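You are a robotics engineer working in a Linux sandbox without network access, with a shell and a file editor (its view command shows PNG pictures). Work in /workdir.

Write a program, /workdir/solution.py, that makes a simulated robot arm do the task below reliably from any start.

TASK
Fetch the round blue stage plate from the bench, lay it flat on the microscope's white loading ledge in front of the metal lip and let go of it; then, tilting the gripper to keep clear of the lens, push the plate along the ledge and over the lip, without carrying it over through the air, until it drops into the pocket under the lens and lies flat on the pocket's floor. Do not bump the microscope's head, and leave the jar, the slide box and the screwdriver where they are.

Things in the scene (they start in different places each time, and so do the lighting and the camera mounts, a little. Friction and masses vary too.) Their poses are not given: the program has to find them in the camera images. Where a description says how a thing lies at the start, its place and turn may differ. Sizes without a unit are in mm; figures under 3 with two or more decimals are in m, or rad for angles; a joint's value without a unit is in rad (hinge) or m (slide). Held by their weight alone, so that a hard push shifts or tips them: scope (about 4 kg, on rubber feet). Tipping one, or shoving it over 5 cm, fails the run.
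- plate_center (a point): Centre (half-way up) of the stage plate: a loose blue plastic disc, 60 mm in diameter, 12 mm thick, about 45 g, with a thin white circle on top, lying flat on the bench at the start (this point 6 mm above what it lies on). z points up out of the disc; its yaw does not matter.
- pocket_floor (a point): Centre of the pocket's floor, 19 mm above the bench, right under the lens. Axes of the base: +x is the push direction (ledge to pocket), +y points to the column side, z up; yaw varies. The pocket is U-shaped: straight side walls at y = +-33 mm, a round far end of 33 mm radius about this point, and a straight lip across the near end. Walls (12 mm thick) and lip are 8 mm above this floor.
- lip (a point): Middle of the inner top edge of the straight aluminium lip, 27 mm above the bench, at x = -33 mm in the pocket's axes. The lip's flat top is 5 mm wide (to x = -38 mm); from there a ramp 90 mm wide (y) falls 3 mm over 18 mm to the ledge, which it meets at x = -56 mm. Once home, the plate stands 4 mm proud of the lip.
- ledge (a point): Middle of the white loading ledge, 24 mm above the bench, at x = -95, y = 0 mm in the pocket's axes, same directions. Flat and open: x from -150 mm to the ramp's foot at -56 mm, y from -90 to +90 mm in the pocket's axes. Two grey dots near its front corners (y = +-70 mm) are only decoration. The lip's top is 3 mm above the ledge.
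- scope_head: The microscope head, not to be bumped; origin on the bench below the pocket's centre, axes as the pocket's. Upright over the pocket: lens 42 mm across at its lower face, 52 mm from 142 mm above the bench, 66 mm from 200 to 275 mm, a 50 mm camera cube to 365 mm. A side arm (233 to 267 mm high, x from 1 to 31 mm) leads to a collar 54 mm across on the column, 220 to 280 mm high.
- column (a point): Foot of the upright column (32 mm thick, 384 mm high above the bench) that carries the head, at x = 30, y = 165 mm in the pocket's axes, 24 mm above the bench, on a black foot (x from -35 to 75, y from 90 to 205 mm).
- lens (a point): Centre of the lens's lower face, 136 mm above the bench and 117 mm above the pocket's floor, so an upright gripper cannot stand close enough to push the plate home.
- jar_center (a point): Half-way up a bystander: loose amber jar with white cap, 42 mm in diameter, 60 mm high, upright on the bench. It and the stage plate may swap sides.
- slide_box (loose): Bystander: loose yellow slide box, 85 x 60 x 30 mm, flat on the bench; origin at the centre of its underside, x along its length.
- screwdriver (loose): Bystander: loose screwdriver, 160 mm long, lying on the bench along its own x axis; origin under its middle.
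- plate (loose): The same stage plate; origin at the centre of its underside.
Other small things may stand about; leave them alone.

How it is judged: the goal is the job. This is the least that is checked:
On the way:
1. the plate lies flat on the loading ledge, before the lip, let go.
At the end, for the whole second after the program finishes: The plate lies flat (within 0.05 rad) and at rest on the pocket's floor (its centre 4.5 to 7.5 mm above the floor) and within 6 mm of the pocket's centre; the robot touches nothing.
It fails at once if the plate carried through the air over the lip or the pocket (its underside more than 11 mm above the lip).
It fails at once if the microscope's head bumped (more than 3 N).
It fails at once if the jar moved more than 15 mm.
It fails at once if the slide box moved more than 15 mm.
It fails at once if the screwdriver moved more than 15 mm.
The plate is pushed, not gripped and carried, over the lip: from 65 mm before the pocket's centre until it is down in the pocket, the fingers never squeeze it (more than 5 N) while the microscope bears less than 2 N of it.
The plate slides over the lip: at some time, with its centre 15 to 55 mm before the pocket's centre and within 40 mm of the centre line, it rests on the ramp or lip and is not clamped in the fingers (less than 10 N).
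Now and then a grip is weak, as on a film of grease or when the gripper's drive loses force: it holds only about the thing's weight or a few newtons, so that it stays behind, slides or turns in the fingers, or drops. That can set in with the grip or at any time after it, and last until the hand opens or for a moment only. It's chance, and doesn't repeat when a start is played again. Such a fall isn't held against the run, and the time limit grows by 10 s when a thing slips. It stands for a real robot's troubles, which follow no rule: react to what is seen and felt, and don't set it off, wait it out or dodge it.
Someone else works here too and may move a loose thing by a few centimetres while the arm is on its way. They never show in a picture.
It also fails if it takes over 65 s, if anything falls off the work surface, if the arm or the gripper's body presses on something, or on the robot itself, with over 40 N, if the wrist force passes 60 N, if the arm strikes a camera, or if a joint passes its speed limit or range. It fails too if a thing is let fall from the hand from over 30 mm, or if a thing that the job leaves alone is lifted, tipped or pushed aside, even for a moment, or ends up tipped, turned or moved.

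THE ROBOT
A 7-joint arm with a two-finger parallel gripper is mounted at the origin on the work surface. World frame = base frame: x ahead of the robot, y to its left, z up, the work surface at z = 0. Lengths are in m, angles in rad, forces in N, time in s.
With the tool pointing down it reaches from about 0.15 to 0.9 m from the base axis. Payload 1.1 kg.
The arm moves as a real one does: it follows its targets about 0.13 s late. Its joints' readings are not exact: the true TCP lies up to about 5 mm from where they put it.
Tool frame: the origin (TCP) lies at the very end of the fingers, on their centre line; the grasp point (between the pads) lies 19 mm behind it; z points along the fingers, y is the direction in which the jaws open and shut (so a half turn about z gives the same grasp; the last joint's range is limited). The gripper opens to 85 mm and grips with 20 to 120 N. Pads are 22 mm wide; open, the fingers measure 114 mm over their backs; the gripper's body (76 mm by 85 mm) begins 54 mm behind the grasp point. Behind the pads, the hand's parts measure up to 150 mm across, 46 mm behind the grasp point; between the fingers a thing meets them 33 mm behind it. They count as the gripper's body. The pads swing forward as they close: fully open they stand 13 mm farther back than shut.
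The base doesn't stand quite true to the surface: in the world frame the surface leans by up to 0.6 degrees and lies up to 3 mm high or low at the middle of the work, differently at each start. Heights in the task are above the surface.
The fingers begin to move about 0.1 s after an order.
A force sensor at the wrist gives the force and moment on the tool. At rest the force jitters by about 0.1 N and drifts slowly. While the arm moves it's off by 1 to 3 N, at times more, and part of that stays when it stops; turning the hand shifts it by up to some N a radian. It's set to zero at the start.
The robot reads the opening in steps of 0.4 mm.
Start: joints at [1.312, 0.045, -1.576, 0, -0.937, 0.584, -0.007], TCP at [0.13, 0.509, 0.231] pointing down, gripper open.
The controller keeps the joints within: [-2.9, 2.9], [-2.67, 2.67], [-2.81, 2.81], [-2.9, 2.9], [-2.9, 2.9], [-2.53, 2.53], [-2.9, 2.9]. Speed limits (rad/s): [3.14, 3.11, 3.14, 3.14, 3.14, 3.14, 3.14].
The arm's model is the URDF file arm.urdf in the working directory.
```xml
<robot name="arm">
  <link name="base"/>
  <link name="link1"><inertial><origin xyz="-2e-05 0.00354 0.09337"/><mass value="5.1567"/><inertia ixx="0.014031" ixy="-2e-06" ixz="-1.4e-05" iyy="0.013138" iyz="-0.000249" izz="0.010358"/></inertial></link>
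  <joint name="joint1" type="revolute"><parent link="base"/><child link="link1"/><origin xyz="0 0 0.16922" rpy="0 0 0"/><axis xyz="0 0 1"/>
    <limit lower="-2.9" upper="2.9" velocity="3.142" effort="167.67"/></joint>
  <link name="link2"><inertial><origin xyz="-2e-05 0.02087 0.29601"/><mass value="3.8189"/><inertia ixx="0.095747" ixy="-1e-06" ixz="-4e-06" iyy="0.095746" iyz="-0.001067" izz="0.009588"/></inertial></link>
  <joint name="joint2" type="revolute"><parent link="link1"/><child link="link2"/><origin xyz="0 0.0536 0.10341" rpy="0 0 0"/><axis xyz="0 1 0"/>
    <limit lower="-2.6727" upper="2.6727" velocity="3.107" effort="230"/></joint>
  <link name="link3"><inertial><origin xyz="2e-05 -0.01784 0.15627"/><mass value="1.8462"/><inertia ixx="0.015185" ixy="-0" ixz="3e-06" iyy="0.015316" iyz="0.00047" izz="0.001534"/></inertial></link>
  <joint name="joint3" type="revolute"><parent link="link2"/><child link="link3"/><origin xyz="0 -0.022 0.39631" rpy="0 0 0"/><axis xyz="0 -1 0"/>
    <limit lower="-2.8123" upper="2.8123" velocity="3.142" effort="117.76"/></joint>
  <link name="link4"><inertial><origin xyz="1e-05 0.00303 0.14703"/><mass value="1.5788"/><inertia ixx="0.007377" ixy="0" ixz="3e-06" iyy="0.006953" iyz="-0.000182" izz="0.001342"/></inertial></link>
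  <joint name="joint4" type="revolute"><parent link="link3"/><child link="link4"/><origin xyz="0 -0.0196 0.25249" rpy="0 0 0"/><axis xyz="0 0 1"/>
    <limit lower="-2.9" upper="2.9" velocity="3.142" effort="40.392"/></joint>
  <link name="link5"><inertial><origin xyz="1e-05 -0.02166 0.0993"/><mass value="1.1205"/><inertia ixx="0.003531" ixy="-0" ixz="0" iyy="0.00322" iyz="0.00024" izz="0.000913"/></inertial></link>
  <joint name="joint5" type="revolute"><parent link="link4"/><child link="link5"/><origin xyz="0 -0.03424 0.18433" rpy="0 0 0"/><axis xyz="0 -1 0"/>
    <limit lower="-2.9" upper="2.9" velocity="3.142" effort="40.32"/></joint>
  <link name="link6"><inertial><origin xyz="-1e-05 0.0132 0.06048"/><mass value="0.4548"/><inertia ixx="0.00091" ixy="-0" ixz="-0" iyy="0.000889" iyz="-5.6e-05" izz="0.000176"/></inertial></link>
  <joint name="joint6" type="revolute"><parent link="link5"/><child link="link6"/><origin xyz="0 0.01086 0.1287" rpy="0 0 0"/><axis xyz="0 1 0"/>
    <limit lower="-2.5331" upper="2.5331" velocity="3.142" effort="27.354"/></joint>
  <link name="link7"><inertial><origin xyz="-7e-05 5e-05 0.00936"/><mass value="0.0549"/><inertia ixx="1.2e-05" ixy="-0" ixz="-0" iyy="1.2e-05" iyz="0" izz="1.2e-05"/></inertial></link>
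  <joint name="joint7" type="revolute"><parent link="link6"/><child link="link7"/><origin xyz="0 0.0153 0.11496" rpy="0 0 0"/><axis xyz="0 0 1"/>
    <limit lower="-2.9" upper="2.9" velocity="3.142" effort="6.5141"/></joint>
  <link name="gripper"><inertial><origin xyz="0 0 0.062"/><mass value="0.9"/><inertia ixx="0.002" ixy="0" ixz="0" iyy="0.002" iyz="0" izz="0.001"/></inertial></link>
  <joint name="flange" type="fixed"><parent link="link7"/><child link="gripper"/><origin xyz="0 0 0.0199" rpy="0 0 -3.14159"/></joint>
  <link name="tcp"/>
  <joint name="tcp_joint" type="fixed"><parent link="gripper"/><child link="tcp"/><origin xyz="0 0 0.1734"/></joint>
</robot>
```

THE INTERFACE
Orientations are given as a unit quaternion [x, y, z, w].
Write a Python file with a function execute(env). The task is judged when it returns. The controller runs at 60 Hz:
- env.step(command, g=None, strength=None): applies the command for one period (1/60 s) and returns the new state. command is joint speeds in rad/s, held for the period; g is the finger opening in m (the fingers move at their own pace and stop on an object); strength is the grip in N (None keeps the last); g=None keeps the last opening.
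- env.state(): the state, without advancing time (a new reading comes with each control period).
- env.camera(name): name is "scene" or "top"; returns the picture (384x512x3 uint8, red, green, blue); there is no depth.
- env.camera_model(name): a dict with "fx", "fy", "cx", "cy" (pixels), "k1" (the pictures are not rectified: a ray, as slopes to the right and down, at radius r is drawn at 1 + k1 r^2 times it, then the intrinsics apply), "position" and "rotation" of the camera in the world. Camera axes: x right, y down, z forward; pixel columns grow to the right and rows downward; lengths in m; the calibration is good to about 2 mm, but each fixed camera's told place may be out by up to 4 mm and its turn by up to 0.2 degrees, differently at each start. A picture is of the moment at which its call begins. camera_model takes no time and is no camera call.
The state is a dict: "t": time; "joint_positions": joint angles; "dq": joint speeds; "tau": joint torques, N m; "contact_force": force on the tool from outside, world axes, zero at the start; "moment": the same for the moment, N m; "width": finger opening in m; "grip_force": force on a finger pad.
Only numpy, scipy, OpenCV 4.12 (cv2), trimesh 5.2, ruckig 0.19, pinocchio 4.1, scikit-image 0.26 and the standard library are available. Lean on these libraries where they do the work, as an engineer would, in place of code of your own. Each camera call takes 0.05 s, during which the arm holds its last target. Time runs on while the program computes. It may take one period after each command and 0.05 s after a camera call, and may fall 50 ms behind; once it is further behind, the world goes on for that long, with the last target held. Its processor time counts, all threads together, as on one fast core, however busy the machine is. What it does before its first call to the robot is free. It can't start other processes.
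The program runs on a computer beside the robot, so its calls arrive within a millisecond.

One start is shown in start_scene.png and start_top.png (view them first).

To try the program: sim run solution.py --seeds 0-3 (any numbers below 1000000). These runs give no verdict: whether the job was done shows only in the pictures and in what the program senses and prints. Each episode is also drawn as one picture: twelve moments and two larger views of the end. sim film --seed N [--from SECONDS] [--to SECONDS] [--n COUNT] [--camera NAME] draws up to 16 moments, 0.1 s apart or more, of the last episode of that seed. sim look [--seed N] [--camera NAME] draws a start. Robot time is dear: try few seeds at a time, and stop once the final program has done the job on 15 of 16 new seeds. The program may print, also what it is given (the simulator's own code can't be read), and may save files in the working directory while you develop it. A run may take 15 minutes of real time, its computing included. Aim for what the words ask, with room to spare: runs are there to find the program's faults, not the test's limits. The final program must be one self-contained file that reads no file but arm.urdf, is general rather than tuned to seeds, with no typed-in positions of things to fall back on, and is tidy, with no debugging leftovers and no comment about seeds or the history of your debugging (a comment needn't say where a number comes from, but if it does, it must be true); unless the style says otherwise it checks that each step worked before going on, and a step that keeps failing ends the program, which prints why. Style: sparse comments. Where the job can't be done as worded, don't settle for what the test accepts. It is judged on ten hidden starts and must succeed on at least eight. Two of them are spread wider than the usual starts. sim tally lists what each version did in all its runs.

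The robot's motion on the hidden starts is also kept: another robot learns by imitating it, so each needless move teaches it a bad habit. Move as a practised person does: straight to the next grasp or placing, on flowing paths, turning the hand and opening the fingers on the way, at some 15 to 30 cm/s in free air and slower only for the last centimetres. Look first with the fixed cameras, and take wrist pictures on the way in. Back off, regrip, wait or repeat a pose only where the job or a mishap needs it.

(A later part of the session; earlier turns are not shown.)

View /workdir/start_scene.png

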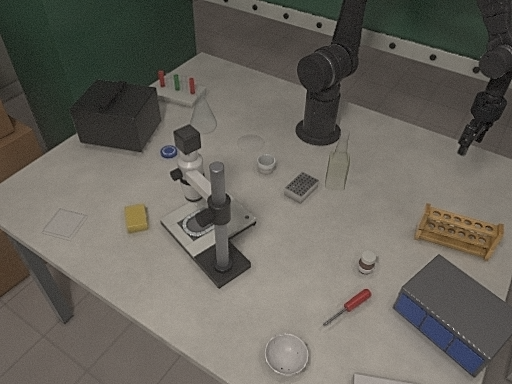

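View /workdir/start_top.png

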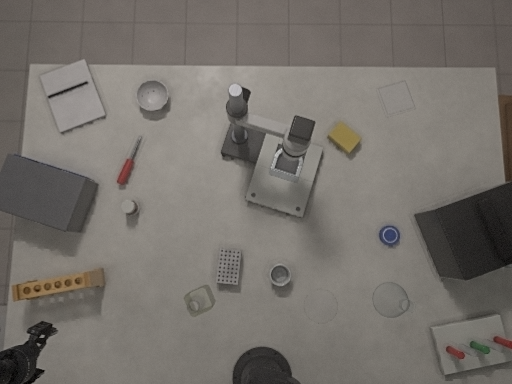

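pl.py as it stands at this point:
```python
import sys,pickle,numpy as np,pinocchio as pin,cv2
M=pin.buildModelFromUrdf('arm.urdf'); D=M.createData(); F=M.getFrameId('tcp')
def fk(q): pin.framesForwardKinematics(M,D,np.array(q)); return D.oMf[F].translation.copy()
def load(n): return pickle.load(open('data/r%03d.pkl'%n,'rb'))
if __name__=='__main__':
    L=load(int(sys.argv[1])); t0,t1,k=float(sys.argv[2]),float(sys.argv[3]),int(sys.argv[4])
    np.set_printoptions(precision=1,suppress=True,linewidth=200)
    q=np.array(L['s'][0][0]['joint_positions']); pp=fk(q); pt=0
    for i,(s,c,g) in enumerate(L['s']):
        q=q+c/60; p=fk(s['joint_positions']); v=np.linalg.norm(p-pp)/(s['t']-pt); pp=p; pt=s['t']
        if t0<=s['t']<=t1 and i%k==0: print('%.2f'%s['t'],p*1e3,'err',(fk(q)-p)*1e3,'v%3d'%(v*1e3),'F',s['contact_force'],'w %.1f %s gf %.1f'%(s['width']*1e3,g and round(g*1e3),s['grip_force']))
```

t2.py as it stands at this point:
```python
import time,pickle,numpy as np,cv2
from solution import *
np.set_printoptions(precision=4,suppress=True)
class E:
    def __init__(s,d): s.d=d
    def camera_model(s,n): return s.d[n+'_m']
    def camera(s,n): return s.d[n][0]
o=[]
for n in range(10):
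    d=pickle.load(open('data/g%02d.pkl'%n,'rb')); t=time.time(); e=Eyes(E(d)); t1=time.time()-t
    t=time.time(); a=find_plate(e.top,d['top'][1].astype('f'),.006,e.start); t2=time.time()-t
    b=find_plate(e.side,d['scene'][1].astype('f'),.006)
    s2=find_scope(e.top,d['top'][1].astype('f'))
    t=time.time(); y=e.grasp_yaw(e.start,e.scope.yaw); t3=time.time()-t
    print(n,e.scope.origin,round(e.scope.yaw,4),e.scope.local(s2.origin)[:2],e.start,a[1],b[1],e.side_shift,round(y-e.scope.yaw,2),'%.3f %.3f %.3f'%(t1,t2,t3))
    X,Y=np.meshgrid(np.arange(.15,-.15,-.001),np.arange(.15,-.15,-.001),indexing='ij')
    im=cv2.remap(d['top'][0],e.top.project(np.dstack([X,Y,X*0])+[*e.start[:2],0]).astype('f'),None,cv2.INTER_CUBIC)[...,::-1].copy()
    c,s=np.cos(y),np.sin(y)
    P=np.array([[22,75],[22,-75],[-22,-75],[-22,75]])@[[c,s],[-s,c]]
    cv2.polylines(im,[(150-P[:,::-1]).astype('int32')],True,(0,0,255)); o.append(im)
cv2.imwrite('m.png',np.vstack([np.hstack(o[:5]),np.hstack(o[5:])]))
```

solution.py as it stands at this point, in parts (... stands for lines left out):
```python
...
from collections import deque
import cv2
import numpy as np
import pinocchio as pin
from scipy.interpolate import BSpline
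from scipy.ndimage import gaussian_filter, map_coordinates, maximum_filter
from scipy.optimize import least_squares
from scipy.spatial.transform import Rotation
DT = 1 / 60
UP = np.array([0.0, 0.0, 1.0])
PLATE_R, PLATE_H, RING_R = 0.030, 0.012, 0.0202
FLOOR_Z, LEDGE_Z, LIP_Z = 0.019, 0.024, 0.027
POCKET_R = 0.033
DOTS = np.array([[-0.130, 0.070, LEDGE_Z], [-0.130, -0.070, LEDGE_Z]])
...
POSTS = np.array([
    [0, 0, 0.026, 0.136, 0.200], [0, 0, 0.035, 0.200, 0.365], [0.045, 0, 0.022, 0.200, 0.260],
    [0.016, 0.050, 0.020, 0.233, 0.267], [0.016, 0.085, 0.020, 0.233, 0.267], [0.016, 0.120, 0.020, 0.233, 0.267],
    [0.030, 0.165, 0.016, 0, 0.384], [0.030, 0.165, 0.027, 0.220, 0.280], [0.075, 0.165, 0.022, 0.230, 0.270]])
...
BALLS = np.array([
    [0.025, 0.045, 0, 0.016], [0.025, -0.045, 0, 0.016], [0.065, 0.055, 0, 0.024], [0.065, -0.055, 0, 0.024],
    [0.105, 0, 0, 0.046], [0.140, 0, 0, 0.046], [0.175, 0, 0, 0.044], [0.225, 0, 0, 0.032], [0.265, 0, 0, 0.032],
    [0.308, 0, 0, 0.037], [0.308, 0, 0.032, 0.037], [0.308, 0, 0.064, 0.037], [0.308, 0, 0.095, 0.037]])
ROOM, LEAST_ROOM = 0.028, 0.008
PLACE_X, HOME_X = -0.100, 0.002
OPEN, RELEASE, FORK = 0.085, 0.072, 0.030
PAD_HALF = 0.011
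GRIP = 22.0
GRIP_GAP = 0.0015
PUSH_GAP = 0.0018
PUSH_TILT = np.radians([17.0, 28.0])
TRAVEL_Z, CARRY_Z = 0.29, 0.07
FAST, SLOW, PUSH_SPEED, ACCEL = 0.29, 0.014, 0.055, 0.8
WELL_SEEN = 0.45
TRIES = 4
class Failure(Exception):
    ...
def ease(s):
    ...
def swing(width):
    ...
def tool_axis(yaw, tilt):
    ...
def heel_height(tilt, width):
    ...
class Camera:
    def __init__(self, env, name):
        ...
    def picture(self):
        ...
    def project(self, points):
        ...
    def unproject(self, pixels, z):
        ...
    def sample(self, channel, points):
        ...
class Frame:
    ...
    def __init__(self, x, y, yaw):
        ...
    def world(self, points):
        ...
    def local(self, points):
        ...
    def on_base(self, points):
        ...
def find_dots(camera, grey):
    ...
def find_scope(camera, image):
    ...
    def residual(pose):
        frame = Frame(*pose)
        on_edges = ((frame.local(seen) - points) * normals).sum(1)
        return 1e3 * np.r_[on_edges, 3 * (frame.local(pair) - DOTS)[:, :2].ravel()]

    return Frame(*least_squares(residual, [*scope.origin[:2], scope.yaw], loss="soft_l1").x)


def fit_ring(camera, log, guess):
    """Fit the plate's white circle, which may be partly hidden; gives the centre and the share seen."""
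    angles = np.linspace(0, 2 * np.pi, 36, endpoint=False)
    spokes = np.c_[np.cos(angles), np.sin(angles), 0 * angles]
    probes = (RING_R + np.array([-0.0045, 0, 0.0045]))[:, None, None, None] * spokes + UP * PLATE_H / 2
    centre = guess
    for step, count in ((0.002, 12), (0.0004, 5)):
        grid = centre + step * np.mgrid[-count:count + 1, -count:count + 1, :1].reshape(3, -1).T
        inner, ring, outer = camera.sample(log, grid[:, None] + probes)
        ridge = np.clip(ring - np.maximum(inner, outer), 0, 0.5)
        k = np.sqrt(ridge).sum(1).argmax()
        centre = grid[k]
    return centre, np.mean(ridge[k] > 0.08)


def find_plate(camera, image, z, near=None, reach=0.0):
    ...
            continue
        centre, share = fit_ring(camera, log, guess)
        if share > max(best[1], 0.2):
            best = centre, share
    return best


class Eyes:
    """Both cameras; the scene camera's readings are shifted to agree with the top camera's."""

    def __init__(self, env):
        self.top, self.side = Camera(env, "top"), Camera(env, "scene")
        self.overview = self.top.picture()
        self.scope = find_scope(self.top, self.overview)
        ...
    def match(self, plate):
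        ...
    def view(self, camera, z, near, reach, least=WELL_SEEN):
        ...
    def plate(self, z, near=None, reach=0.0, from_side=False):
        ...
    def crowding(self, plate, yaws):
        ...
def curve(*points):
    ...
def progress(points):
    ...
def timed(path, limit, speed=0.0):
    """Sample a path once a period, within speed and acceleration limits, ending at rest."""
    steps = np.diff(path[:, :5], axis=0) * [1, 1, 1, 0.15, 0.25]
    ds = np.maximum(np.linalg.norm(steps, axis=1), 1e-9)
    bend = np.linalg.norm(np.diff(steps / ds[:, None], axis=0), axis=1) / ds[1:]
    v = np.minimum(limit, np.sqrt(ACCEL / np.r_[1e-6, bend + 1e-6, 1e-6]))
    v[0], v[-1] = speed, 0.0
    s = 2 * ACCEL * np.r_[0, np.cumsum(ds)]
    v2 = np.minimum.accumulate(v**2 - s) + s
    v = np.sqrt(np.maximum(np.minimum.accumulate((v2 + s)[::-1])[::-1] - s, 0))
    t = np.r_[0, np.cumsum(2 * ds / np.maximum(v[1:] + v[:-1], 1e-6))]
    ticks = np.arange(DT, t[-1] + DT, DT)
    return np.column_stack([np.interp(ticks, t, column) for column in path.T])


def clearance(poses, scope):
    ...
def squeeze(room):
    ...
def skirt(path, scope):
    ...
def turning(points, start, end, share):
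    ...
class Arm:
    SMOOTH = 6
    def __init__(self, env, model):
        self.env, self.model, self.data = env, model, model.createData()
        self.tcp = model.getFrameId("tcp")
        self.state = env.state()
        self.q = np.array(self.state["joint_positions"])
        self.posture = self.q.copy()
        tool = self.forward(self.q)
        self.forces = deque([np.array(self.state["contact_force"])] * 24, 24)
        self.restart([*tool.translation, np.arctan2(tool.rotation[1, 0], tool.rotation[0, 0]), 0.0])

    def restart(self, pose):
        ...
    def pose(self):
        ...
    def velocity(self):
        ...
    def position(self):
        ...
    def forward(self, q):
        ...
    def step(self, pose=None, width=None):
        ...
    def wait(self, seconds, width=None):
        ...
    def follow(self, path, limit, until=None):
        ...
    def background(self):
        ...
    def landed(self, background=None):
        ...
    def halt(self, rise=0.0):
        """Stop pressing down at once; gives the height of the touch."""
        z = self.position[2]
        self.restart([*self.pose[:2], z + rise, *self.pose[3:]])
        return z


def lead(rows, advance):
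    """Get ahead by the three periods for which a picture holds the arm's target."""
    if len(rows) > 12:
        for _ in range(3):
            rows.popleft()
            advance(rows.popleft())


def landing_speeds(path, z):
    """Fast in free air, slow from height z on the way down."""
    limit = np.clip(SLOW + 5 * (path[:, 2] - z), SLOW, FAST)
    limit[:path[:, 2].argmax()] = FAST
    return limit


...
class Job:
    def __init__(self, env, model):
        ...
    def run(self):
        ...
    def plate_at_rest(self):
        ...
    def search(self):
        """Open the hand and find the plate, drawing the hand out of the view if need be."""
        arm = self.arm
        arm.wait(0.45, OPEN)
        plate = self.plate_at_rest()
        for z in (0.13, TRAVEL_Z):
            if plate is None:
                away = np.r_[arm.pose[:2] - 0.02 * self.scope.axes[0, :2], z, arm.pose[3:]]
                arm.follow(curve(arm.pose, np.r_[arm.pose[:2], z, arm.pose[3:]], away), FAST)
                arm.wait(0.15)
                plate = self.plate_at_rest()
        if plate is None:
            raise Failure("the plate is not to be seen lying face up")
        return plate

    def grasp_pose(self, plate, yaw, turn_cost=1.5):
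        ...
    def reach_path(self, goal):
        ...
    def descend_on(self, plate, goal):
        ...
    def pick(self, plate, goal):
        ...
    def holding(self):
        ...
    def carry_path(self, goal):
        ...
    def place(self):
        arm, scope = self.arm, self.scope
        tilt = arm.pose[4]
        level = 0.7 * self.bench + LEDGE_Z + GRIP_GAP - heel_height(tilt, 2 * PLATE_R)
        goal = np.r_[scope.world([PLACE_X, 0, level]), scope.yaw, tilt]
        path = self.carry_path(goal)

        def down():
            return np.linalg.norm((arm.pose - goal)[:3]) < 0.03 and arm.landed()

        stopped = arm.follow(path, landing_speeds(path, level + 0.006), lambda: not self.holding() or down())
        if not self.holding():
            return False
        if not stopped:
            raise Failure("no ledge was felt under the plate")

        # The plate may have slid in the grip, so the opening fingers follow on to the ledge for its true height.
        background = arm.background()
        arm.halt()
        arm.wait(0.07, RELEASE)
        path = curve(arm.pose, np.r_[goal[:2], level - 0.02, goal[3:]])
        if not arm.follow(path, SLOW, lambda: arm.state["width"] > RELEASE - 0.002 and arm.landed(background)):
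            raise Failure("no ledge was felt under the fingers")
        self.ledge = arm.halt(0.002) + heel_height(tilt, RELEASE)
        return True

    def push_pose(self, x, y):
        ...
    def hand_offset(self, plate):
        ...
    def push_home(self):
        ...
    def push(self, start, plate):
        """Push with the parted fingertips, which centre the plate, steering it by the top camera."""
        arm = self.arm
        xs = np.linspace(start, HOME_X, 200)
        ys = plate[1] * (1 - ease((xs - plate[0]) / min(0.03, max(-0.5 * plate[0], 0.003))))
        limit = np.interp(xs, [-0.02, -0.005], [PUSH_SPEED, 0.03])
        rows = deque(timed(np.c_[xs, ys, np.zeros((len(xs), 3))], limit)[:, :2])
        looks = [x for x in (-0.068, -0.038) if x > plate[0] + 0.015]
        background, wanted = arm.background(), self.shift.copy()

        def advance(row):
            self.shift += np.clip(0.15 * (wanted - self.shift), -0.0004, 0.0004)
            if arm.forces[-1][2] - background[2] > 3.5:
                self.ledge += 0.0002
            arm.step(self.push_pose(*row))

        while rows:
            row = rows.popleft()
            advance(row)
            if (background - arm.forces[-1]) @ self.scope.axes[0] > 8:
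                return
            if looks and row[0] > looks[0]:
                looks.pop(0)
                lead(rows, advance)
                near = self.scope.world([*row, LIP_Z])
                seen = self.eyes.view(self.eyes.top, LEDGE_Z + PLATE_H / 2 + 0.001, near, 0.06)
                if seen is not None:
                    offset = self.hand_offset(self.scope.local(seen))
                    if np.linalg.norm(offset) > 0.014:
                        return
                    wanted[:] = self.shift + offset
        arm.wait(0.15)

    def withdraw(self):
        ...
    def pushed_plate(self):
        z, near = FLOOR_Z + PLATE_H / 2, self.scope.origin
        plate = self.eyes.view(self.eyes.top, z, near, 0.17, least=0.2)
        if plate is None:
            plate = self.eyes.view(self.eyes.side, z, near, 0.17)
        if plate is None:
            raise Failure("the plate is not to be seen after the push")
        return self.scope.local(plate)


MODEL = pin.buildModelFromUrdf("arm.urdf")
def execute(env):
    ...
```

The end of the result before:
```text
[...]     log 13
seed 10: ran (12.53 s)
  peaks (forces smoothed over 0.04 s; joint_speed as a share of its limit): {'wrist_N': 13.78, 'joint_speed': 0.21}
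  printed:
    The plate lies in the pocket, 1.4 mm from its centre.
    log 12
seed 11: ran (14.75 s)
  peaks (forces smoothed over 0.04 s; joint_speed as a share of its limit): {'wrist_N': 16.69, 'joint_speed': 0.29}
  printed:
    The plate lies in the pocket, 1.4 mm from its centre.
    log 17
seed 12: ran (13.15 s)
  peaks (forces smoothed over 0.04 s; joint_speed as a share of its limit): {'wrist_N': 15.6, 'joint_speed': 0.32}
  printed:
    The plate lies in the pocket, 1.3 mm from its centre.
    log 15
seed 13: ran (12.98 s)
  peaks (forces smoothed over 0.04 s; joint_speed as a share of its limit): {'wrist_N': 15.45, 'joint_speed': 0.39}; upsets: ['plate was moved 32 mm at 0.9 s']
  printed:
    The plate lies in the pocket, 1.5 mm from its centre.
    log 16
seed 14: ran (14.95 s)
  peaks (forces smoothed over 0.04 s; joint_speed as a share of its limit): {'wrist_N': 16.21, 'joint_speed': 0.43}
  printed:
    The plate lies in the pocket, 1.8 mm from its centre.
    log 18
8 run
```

```bash
cd /workdir; cat > fault.py <<'E'

_ex2 = execute
def execute(env):
    st={'g':None,'t0':None,'held':False}
    M=pin.buildModelFromUrdf("arm.urdf"); D=M.createData()
    class W:
        def __getattr__(s,n): return getattr(env,n)
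        def step(s,c,g=None,strength=None):
            if g is not None: st['g']=g
            x=env.state(); pin.framesForwardKinematics(M,D,x['joint_positions']); p=D.oMf[M.getFrameId('tcp')].translation
            if st['t0'] is None and x['grip_force']>15 and x['width']<.061 and (COND): st['t0']=x['t']; print('fault',x['t'],p)
            return env.step(c,.064 if st['t0'] and x['t']<st['t0']+.3 else st['g'],strength)
    _ex2(W())
E
mk(){ cat solution.py wrap.py > $1.py; sed "s/COND/$2/" fault.py >> $1.py; }
mk fa "c[1]**2+c[2]**2>.004"; mk fb "abs(p[1])<.22 and p[2]>.05"; mk fc "abs(p[1])<.1 and p[2]>.04 and abs(p[1]+.04)<.03"; mk fe "p[2]>.04 and abs(p[1]-.05)<.01"
sed 's/xs = np.linspace(start, HOME_X, 200)/xs = np.linspace(start, HOME_X if start > -.1 else -.015, 200)/' dev.py > fd.py
sim run fa.py --seeds 7; sim run fb.py --seeds 7,9; sim run fc.py --seeds 6; sim run fe.py --seeds 7; sim run fd.py --seeds 10
cat > t7.py <<'E'
import sys
from pl import *; import solution as S
np.set_printoptions(precision=1,suppress=True,linewidth=200); o=[]
for k in range(int(sys.argv[1]),int(sys.argv[2])+1):
    L=load(k)
    class E:
        def camera_model(s,n): return L['models'][n]
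    C={n:S.Camera(E(),n) for n in('top','scene')}
    sc=S.find_scope(C['top'],L['pics'][0][2].astype('f'))
    s=[x[0] for x in L['s']]; P=sc.local(np.array([fk(x['joint_positions']) for x in s])); w=np.array([x['width'] for x in s]); F=np.array([x['contact_force'] for x in s]); g=np.array([x['grip_force'] for x in s])
    m=(w<.032)&(P[:,0]>-.135)&(abs(P[:,1])<.03)&(P[:,2]<.04); c=(abs(w-.059)<.002)&(P[:,2]>.03)&(np.array([x[2] is None for x in L['s']]))
    print(k,'push dF',np.abs(F[m]-np.median(F[m],0)).max(0),'pad',g[m].max().round(1),'min carry grip',g[c].min().round(1),'shares',[(n[0],round(S.find_plate(C[n],im.astype('f'),.006 if np.linalg.norm(sc.local(fk(st['joint_positions']))[1])>.1 else .03)[1],2).item()) for n,st,im in L['pics'] if S.find_plate(C[n],im.astype('f'),.02)[1]>0],len(L['pics']))
    r=[]
    for n,st,im in L['pics'][-2:]:
        u,v=C[n].project(sc.world([0,0,.03])).astype(int); r.append(im[v-24:v+24,u-24:u+24,::-1])
    o.append(np.vstack(r))
cv2.imwrite('m.png',cv2.resize(np.hstack(o),None,fx=4,fy=4,interpolation=cv2.INTER_CUBIC))
E
python t7.py 11 18
```

View /workdir/m.png

```text
seed 7: ran (16.55 s)
  peaks (forces smoothed over 0.04 s; joint_speed as a share of its limit): {'wrist_N': 17.09, 'joint_speed': 0.24}
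  printed:
    fault 3.5667 [0.4388 0.4175 0.0033]
    The plate got away at 4.0 s; fetching it again.
    The plate lies in the pocket, 1.9 mm from its centre.
    log 19
seed 7 drawn, picture: /workdir/pics/film_30_7.png
1 run
seed 7: ran (17.2 s)
  peaks (forces smoothed over 0.04 s; joint_speed as a share of its limit): {'wrist_N': 15.5, 'joint_speed': 0.66}
  printed:
    fault 4.8333 [0.4415 0.2181 0.0764]
    The plate got away at 5.3 s; fetching it again.
    The plate lies in the pocket, 2.0 mm from its centre.
    log 20
seed 9: ran (19.22 s)
  peaks (forces smoothed over 0.04 s; joint_speed as a share of its limit): {'wrist_N': 16.79, 'joint_speed': 0.67}; upsets: ['plate was moved 22 mm at 3.5 s']
  printed:
    fault 6.5667 [ 0.5039 -0.2176  0.0742]
    The plate got away at 7.0 s; fetching it again.
    The plate lies in the pocket, 1.8 mm from its centre.
    log 21
seed 7 drawn, picture: /workdir/pics/film_32_7.png
seed 9 drawn, picture: /workdir/pics/film_32_9.png
2 run
seed 6: ran (19.03 s)
  peaks (forces smoothed over 0.04 s; joint_speed as a share of its limit): {'wrist_N': 41.66, 'joint_speed': 0.36}
  printed:
    fault 8.0667 [ 0.4637 -0.0698  0.0729]
    The plate got away at 8.6 s; fetching it again.
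    The plate lies in the pocket, 2.0 mm from its centre.
    log 22
seed 6 drawn, picture: /workdir/pics/film_33_6.png
1 run
seed 7: ran (10.18 s)
  peaks (forces smoothed over 0.04 s; joint_speed as a share of its limit): {'wrist_N': 14.37, 'joint_speed': 0.16}
  printed:
    fault 5.6167 [0.4434 0.058  0.0762]
    The plate got away at 6.1 s; fetching it again.
    Stopped: the plate is not to be seen lying face up
    log 23
seed 7 drawn, picture: /workdir/pics/film_34_7.png
1 run
seed 10: ran (14.22 s)
  peaks (forces smoothed over 0.04 s; joint_speed as a share of its limit): {'wrist_N': 14.42, 'joint_speed': 0.21}
  printed:
    The plate is not home yet; pushing again.
    The plate lies in the pocket, 1.7 mm from its centre.
    log 24
seed 10 drawn, picture: /workdir/pics/film_35_10.png
1 run
11 push dF [1.8 1.6 1.7] pad 0.2 min carry grip 23.9 shares [('t', 1.0), ('s', 1.0), ('s', 1.0), ('s', 1.0), ('s', 1.0), ('t', 1.0), ('t', 1.0), ('t', 1.0), ('t', 0.61), ('t', 0.58), ('s', 1.0)] 11
12 push dF [1.3 1.4 1.6] pad 0.2 min carry grip 23.8 shares [('t', 1.0), ('s', 1.0), ('s', 1.0), ('s', 1.0), ('s', 1.0), ('t', 1.0), ('t', 1.0), ('t', 1.0), ('t', 0.58), ('t', 0.58), ('s', 1.0)] 11
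13 push dF [1.9 1.4 2. ] pad 0.2 min carry grip 23.8 shares [('t', 1.0), ('s', 1.0), ('s', 0.97), ('s', 0.81), ('s', 0.94), ('t', 1.0), ('t', 0.36), ('t', 0.39), ('t', 0.61), ('t', 0.61), ('s', 1.0)] 11
14 push dF [1.4 1.4 2.2] pad 0.2 min carry grip 24.0 shares [('t', 1.0), ('s', 0.97), ('s', 0.97), ('s', 0.94), ('s', 0.94), ('t', 1.0), ('t', 1.0), ('t', 1.0), ('t', 0.5), ('t', 0.5), ('s', 1.0)] 11
15 push dF [1.4 1.4 1.9] pad 0.9 min carry grip 24.2 shares [('t', 1.0), ('s', 1.0), ('s', 1.0), ('s', 1.0), ('s', 0.72), ('t', 1.0), ('t', 1.0), ('t', 1.0), ('t', 0.64), ('t', 0.67), ('s', 1.0)] 11
16 push dF [2.5 1.7 1.5] pad 0.3 min carry grip 23.8 shares [('t', 1.0), ('s', 1.0), ('s', 1.0), ('s', 0.97), ('s', 0.92), ('t', 1.0), ('t', 1.0), ('t', 1.0), ('t', 0.58), ('t', 0.58), ('s', 1.0)] 11
17 push dF [2.  2.  1.2] pad 0.2 min carry grip 23.8 shares [('t', 1.0), ('s', 0.75), ('s', 0.72), ('s', 0.69), ('s', 0.58), ('t', 0.97), ('t', 1.0), ('t', 1.0), ('t', 0.64), ('t', 0.64), ('s', 0.58)] 11
18 push dF [1.9 1.2 1.2] pad 0.3 min carry grip 23.8 shares [('t', 1.0), ('s', 0.44), ('t', 1.0), ('t', 1.0), ('t', 0.75), ('t', 1.0), ('t', 1.0), ('t', 1.0), ('t', 0.64), ('t', 0.64), ('s', 0.97)] 11
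```

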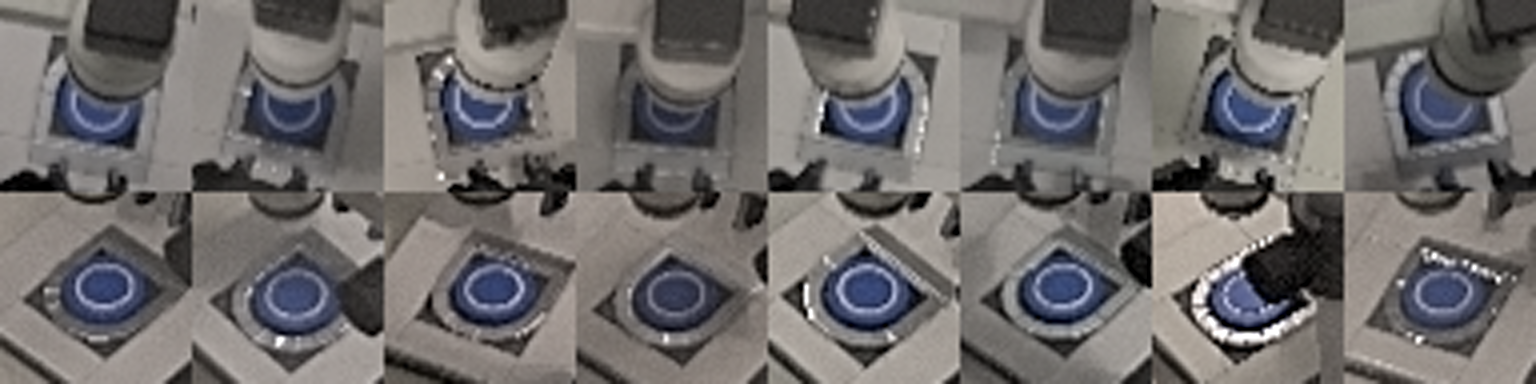

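```bash
cd /workdir; cat > t8.py <<'E'
from pl import *; import solution as S
o=[]
for k,idx in((23,range(5,13)),(22,range(5,13)),(13,range(3,11))):
    L=load(k)
    class E:
        def camera_model(s,n): return L['models'][n]
    C={n:S.Camera(E(),n) for n in('top','scene')}
    sc=S.find_scope(C['top'],L['pics'][0][2].astype('f')); r=[]
    for i in idx:
        n,st,im=L['pics'][min(i,len(L['pics'])-1)]; u,v=C[n].project(sc.world([-.09,0,.03])).astype(int); r.append(im[v-40:v+40,u-40:u+40,::-1])
        p,sh=S.find_plate(C[n],im.astype('f'),.03); print(k,n,st['t'],None if p is None else sc.local(p).round(4),round(sh,2),sc.local(fk(st['joint_positions'])).round(3))
    o.append(np.hstack(r))
cv2.imwrite('m.png',cv2.resize(np.vstack(o),None,fx=3,fy=3,interpolation=cv2.INTER_CUBIC))
E
python t8.py; python pl.py 22 9.2 11.5 4; python -c "
from pl import *
for k in (20,21):
  L=load(k); c=np.array([x[1] for x in L['s']]); i=np.abs(c).max(1).argmax(); print(L['s'][i][0]['t'],c[i].round(2))"
```

View /workdir/m.png

```text
23 top 6.55 None 0.0 [-0.099  0.     0.044]
23 scene 6.6 None 0.0 [-0.099  0.     0.044]
23 top 7.5 [-0.1002  0.0332  0.03  ] 0.33 [-0.115 -0.001  0.133]
23 scene 7.55 None 0.0 [-0.117 -0.001  0.132]
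23 top 8.6833 [-0.0999  0.0323  0.03  ] 0.31 [-0.139  0.     0.291]
23 scene 8.7333 None 0.0 [-0.139  0.     0.291]
23 top 8.7833 [-0.1019  0.0336  0.03  ] 0.28 [-0.139  0.     0.291]
23 scene 8.8333 None 0.0 [-0.139  0.     0.291]
22 top 9.0167 None 0.0 [-0.1   -0.001  0.033]
22 scene 9.0667 [-0.0987 -0.018   0.03  ] 0.86 [-0.1   -0.001  0.033]
22 top 9.1167 None 0.0 [-0.1   -0.001  0.033]
22 scene 9.1667 [-0.0985 -0.0179  0.03  ] 0.83 [-0.1   -0.001  0.033]
22 top 9.2667 None 0.0 [-0.1   -0.001  0.033]
22 scene 9.3167 [-0.0986 -0.0177  0.03  ] 0.89 [-0.1   -0.001  0.033]
22 top 9.3667 None 0.0 [-0.1   -0.001  0.033]
22 scene 9.4167 [-0.0988 -0.0175  0.03  ] 0.86 [-0.099 -0.001  0.033]
13 scene 3.75 [-0.0887 -0.1913  0.03  ] 0.89 [-0.085 -0.205  0.112]
13 scene 5.2167 [-0.0895 -0.1912  0.03  ] 0.94 [-0.105 -0.212 -0.01 ]
13 top 9.95 [-0.1009  0.0024  0.03  ] 1.0 [-0.144  0.001  0.027]
13 top 10.9333 [-0.2602 -0.0676  0.03  ] 0.36 [-0.109 -0.002  0.032]
13 top 11.4833 [0.0287 0.166  0.03  ] 0.39 [-0.079 -0.003  0.033]
13 top 13.1 [-0.0026  0.0013  0.03  ] 0.61 [-0.062 -0.004  0.061]
13 top 13.15 [-0.0024  0.0011  0.03  ] 0.61 [-0.064 -0.004  0.062]
13 scene 13.2 [-0.0023  0.0069  0.03  ] 1.0 [-0.065 -0.004  0.062]
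9.27 [465.6 -23.7  33.4] err [-0.4  0.6 -0.5] v  3 F [ 0.8 -1.5  0.1] w 85.0 None gf 0.0
9.58 [465.8 -23.6  33.5] err [-0.6  0.6  0. ] v  1 F [ 0.8 -1.4  0.4] w 85.0 85 gf 0.0
9.65 [465.8 -23.7  33.5] err [-0.6  0.5  3.1] v  1 F [ 0.6 -1.2  0.1] w 85.0 85 gf 0.0
9.72 [465.8 -23.7  33.5] err [-0.6  0.1  9.7] v  2 F [ 0.8 -1.4 -0.6] w 85.0 85 gf 0.0
9.78 [464.6 -23.6  35.1] err [ 0.5 -1.5 16.8] v 58 F [ 1.  -1.  -0.4] w 85.0 85 gf 0.0
9.85 [462.2 -23.5  40.8] err [ 2.6 -4.6 17.2] v111 F [-0.9 -0.7 -1. ] w 85.0 85 gf 0.0
9.92 [463.4 -24.8  49.5] err [ 1.  -7.4 10.6] v139 F [-0.4  0.4  1.5] w 85.0 85 gf 0.0
9.98 [465.5 -27.9  56.8] err [-1.5 -9.2  2.3] v108 F [ 0.4 -0.8 -0.1] w 85.0 85 gf 0.0
10.05 [466.3 -32.6  59.8] err [-2.6 -7.9 -4.6] v 75 F [ 0.8 -1.1  1.5] w 85.0 85 gf 0.0
10.12 [466.  -37.2  59.9] err [ -2.4  -4.1 -11.5] v 63 F [ 1.2 -1.7  1.5] w 85.0 85 gf 0.0
10.18 [465.8 -40.4  57.9] err [ -2.2  -1.  -17.9] v 64 F [ 0.3 -2.   1.2] w 85.0 85 gf 0.0
10.25 [467.1 -41.7  51.6] err [ -3.5   0.3 -18.1] v115 F [ 1.3 -1.5  1.5] w 85.0 85 gf 0.0
10.32 [466.  -41.8  42.8] err [ -2.4   0.4 -14. ] v135 F [ 0.1 -2.  -0. ] w 85.0 85 gf 0.0
10.38 [464.3 -41.5  34.9] err [-0.7  0.1 -9.4] v108 F [-0.6 -1.6 -1.3] w 85.0 85 gf 0.0
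10.45 [463.5 -41.4  29.3] err [ 0.1  0.  -6.2] v 70 F [ 0.6 -0.6 -0.6] w 85.0 85 gf 0.0
10.52 [463.6 -41.4  25.8] err [ 0.1  0.  -4.3] v 44 F [ 1.  -0.8 -0.2] w 85.0 85 gf 0.0
10.58 [463.9 -41.5  23.5] err [-0.3  0.1 -3.3] v 29 F [ 0.7 -1.7  0.4] w 85.0 85 gf 0.0
10.65 [464.2 -41.5  22. ] err [-0.6  0.1 -2.8] v 20 F [ 0.5 -2.   0.2] w 85.0 85 gf 0.0
10.72 [464.4 -41.5  20.9] err [-0.7  0.1 -2.7] v 15 F [ 0.8 -1.9  0.1] w 85.0 85 gf 0.0
10.78 [464.5 -41.5  20. ] err [-0.8  0.1 -2.6] v 14 F [ 0.6 -1.6  0.2] w 85.0 85 gf 0.0
10.85 [464.5 -41.5  19. ] err [-0.9  0.1 -2.6] v 13 F [ 0.8 -1.5  0.5] w 85.0 85 gf 0.0
10.92 [464.5 -41.5  18. ] err [-0.8  0.1 -2.5] v 16 F [ 0.4 -1.2  0.5] w 85.0 85 gf 0.0
10.98 [464.4 -41.5  17. ] err [-0.8  0.1 -2.5] v 15 F [-0.  -1.2  0.2] w 85.0 85 gf 0.0
11.05 [464.5 -41.6  16.3] err [-0.8  0.2  3.3] v  6 F [-2.5 -1.1 13.2] w 85.0 None gf 6.4
11.17 [464.5 -41.6  17. ] err [-0.8  0.2  7.5] v 12 F [ 1.7 -1.3  0.3] w 85.0 85 gf 0.0
11.23 [463.3 -41.4  18.7] err [0.4 0.  7.1] v 41 F [ 0.8 -1.4  0. ] w 85.0 79 gf 0.0
11.30 [461.8 -41.3  20.7] err [ 1.8 -0.1  5. ] v 33 F [-0.2 -1.7  0. ] w 82.7 72 gf 0.0
11.37 [462.5 -41.4  22.7] err [ 1.2 -0.   3.1] v 29 F [ 0.5 -1.5 -0.6] w 76.4 66 gf 0.0
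11.43 [463.2 -41.4  24. ] err [0.5 0.  1.8] v 18 F [ 0.8 -1.2  0.2] w 69.7 59 gf 0.0
11.50 [463.5 -41.5  24.7] err [0.1 0.1 1.1] v  8 F [ 0.6 -1.3 -0.1] w 63.4 53 gf 0.0
6.5667 [ 0.36  0.36  0.28 -0.08 -0.04  0.04  2.5 ]
8.2667 [-0.2   0.19  0.2   0.08 -0.08  0.08 -2.5 ]
```

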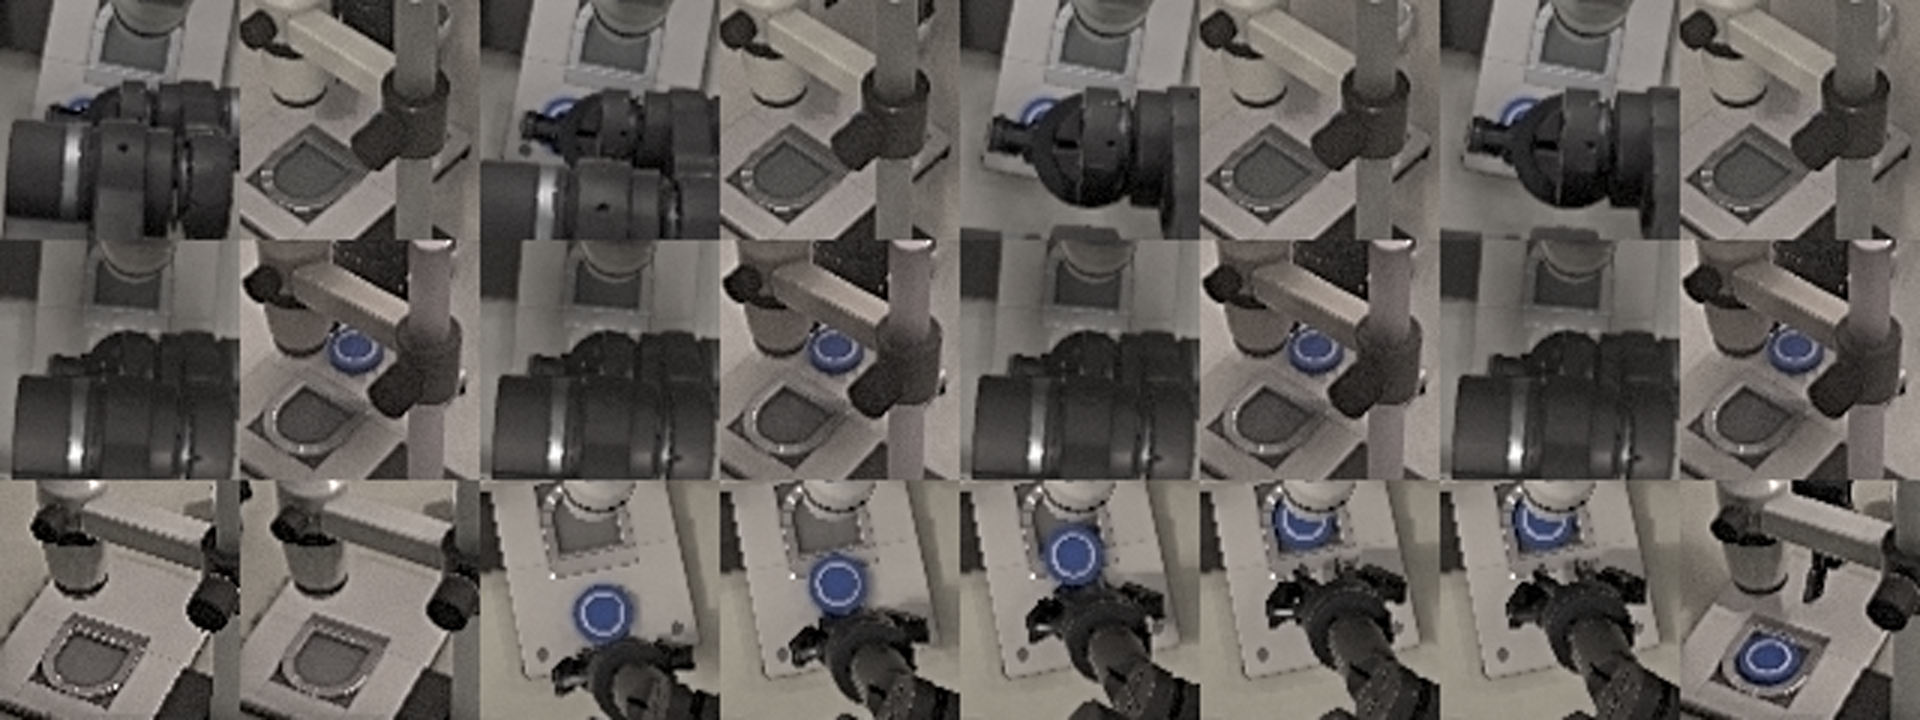

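```bash
cd /workdir; cp solution.py old.py; python - <<'E'
s=open('solution.py').read()
def rep(a,b,new):
    global s
    i=s.index(a); j=s.index(b,i); s=s[:i]+new+s[j:]
def sub(a,b):
    global s
    assert a in s,a
    s=s.replace(a,b)
rep("def fit_ring","class Eyes",'''def fit_ring(camera, log, is_blue, guess):
    """Fit the plate's white circle, which may be partly hidden; gives the centre and the share seen."""
    angles = np.linspace(0, 2 * np.pi, 36, endpoint=False)
    spokes = np.c_[np.cos(angles), np.sin(angles), 0 * angles]
    probes = (RING_R + np.array([-0.0045, 0, 0.0045]))[:, None, None, None] * spokes + UP * PLATE_H / 2
    centre = guess
    for step, count in ((0.0022, 11), (0.0004, 5)):
        grid = centre + step * np.mgrid[-count:count + 1, -count:count + 1, :1].reshape(3, -1).T
        points = grid[:, None] + probes
        inner, ring, outer = camera.sample(log, points)
        ridge = np.clip(ring - np.maximum(inner, outer), 0, 0.5) * camera.sample(is_blue, points[1])
        k = np.sqrt(ridge).sum(1).argmax()
        centre = grid[k]
    return centre, np.mean(ridge[k] > 0.08)


def find_plate(camera, image, z, near=None, reach=0.0):
    """Centre of the plate, taken to be at height z, and the share of its circle that is seen."""
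    plain = (image[..., 0] + image[..., 1]) / 2
    blue, log = image[..., 2] - plain, np.log(plain + 5)
    smooth, around = cv2.GaussianBlur(blue, (0, 0), 2.5), cv2.blur(blue, (41, 41))
    spot = smooth - around
    peaks = np.argwhere((spot == cv2.dilate(spot, np.ones((15, 15)))) & (spot > 8) & (smooth > 5))
    guesses = camera.unproject(peaks[:, ::-1], z)
    order = [k for k in np.argsort(-spot[tuple(peaks.T)])
             if near is None or np.linalg.norm(guesses[k] - near) < reach]
    best = None, 0.0
    for k in order[:8]:
        peak = tuple(peaks[k])
        is_blue = np.clip((blue - around[peak]) / spot[peak] * 4 - 1, 0, 1)
        centre, share = fit_ring(camera, log, is_blue, guesses[k])
        if share > best[1]:
            best = centre, share
        if share > 0.7:
            break
    return best


''')
rep("        for z in (0.13, TRAVEL_Z)","        if plate is None:\n            raise Failure(\"the plate is not to be seen lying",'''        if plate is None and self.scope.on_base(arm.pose[:3]):
            away = np.r_[arm.pose[:2] - 0.04 * self.scope.axes[0, :2], 0.11, arm.pose[3], PUSH_TILT[1]]
            arm.follow(curve(arm.pose, np.r_[arm.pose[:2], 0.1, arm.pose[3:]], away), FAST)
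            arm.wait(0.15)
            plate = self.plate_at_rest()
        if plate is None:
            bearing = np.arctan2(arm.pose[1], arm.pose[0])
            bearing += 0.7 if bearing < 0.3 else -0.7
            away = np.array([0.3 * np.cos(bearing), 0.3 * np.sin(bearing), TRAVEL_Z, bearing, 0.0])
            above = np.r_[arm.pose[:2], TRAVEL_Z]
            points = curve(arm.pose[:3], above - 0.06 * UP, above, away[:3])
            arm.follow(skirt(turning(points, arm.pose, away, 1), self.scope), FAST)
            arm.wait(0.15)
            plate = self.plate_at_rest()
''')
sub("[1, 1, 1, 0.15, 0.25]","[1, 1, 1, 0.18, 0.25]")
rep("        z = self.position[2]\n        self.restart","\n\n\ndef lead",'''        z = self.position[2]
        self.recent.extend([np.r_[pose[:2], z + rise, pose[3:]] for pose in self.recent])
        return z''')
rep("        self.restart([*tool","    @property",'''        pose = np.r_[tool.translation, np.arctan2(tool.rotation[1, 0], tool.rotation[0, 0]), 0.0]
        self.recent = deque([pose] * self.SMOOTH, self.SMOOTH)

''')
sub('''def landing_speeds(path, z):''','''def landing_speeds(path, z, braking=5.0):''')
sub("SLOW + 5 * (path","SLOW + braking * (path")
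sub("landing_speeds(path, level + 0.006)","landing_speeds(path, level + 0.005, 3.5)")
sub('''        if not self.holding():
            return False
        if not stopped''','''        if not self.holding():
            if arm.velocity[2] < 0 and arm.pose[2] < level + 0.03:
                arm.halt(0.006)
            return False
        if not stopped''')
sub("        stopped = arm.follow(path, landing_speeds(path, level + 0.005, 3.5), lambda","        limit = landing_speeds(path, level + 0.005, 3.5)\n        stopped = arm.follow(path, limit, lambda")
open('solution.py','w').write(s)
E
cat > t9.py <<'E'
import time,glob
from pl import *; import solution as S, old as O
np.set_printoptions(precision=4,suppress=True); T=[]; dd=[]; false=[]
for k in range(len(glob.glob('data/r*'))):
    L=load(k)
    class E:
        def camera_model(s,n): return L['models'][n]
    C={n:S.Camera(E(),n) for n in('top','scene')}
    for i,(n,st,im) in enumerate(L['pics']):
        im=im.astype('f'); t=time.process_time(); p,a=S.find_plate(C[n],im,.02); T.append(time.process_time()-t); q,b=O.find_plate(C[n],im,.02)
        d=np.linalg.norm(p-q) if p is not None and q is not None else 1
        if max(a,b)>.3 and (d>.0012 or abs(a-b)>.15): print(k,i,n,p,round(a,2),q,round(b,2))
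        if a>.45:
            u,v=C[n].project(p).astype(int); im[max(v-18,0):v+18,max(u-18,0):u+18]=np.median(im,(0,1)); false.append(S.find_plate(C[n],im,.02)[1])
print(len(T),np.percentile(T,[50,90,100]),'false',np.percentile(false,[50,90,100]))
E
python t9.py; python t2.py
```

```text
2 5 top [-0.0211  0.2167  0.02  ] 0.28 [0.4577 0.2878 0.02  ] 0.36
13 6 top [ 0.5102 -0.0605  0.02  ] 1.0 [ 0.3335 -0.1608  0.02  ] 0.39
13 7 top [ 0.5399 -0.0567  0.02  ] 0.97 [0.5803 0.1205 0.02  ] 0.42
21 13 top [ 0.5102 -0.0599  0.02  ] 0.97 [0.5807 0.1197 0.02  ] 0.36
21 14 top [ 0.5399 -0.0567  0.02  ] 0.97 [0.5807 0.1201 0.02  ] 0.33
23 11 top [0.4471 0.0084 0.02  ] 0.31 [0.4452 0.01   0.02  ] 0.31
297 [0.0111 0.0146 0.0472] false [0.0556 0.25   0.3056]
Traceback (most recent call last):
  File "/workdir/t2.py", line 14, in <module>
    t=time.time(); y=e.grasp_yaw(e.start,e.scope.yaw); t3=time.time()-t
                     ^^^^^^^^^^^
AttributeError: 'Eyes' object has no attribute 'grasp_yaw'
```

```bash
cd /workdir; python - <<'E'
s=open('solution.py').read()
a='''near, 0.17, least=0.2)
        if plate is None:
            plate = self.eyes.view(self.eyes.side, z, near, 0.17)'''
assert a in s
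s=s.replace(a,'''near, 0.05, least=0.2)
        if plate is None:
            plate = self.eyes.plate(z, near, 0.17)''')
open('solution.py','w').write(s)
E
sed -i "s/+\.3 else/+.1 else/" fault.py
mk(){ cat solution.py wrap.py > $1.py; sed "s/COND/$2/" fault.py >> $1.py; }
mk fe "p[2]>.04 and abs(p[1]-.05)<.01"; mk fc "abs(p[1])<.08 and p[2]<.058"; mk fb "p[2]>.04 and abs(p[1]-.11)<.01"
sim run fe.py --seeds 7; sim run fc.py --seeds 6; sim run fb.py --seeds 7,12
```

```text
seed 7: ran (18.93 s)
  peaks (forces smoothed over 0.04 s; joint_speed as a share of its limit): {'wrist_N': 17.44, 'joint_speed': 0.44}
  printed:
    fault 6.1333 [0.4414 0.0594 0.0721]
    The plate got away at 6.4 s; fetching it again.
    The plate lies in the pocket, 2.0 mm from its centre.
    log 25
seed 7 drawn, picture: /workdir/pics/film_36_7.png
1 run
seed 6: ran (19.05 s)
  peaks (forces smoothed over 0.04 s; joint_speed as a share of its limit): {'wrist_N': 40.99, 'joint_speed': 0.31}
  printed:
    fault 9.0 [ 0.468  -0.0234  0.0578]
    The plate got away at 9.3 s; fetching it again.
    The plate lies in the pocket, 2.2 mm from its centre.
    log 26
seed 6 drawn, picture: /workdir/pics/film_37_6.png
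1 run
seed 7: ran (19.37 s)
  peaks (forces smoothed over 0.04 s; joint_speed as a share of its limit): {'wrist_N': 13.8, 'joint_speed': 0.64}
  printed:
    fault 5.75 [0.441  0.1198 0.0723]
    The plate got away at 6.0 s; fetching it again.
    The plate lies in the pocket, 2.0 mm from its centre.
    log 28
seed 12: ran (13.92 s)
  peaks (forces smoothed over 0.04 s; joint_speed as a share of its limit): {'wrist_N': 16.21, 'joint_speed': 0.28}
  printed:
    The plate lies in the pocket, 1.7 mm from its centre.
    log 27
seed 7 drawn, picture: /workdir/pics/film_39_7.png
seed 12 drawn, picture: /workdir/pics/film_39_12.png
2 run
```

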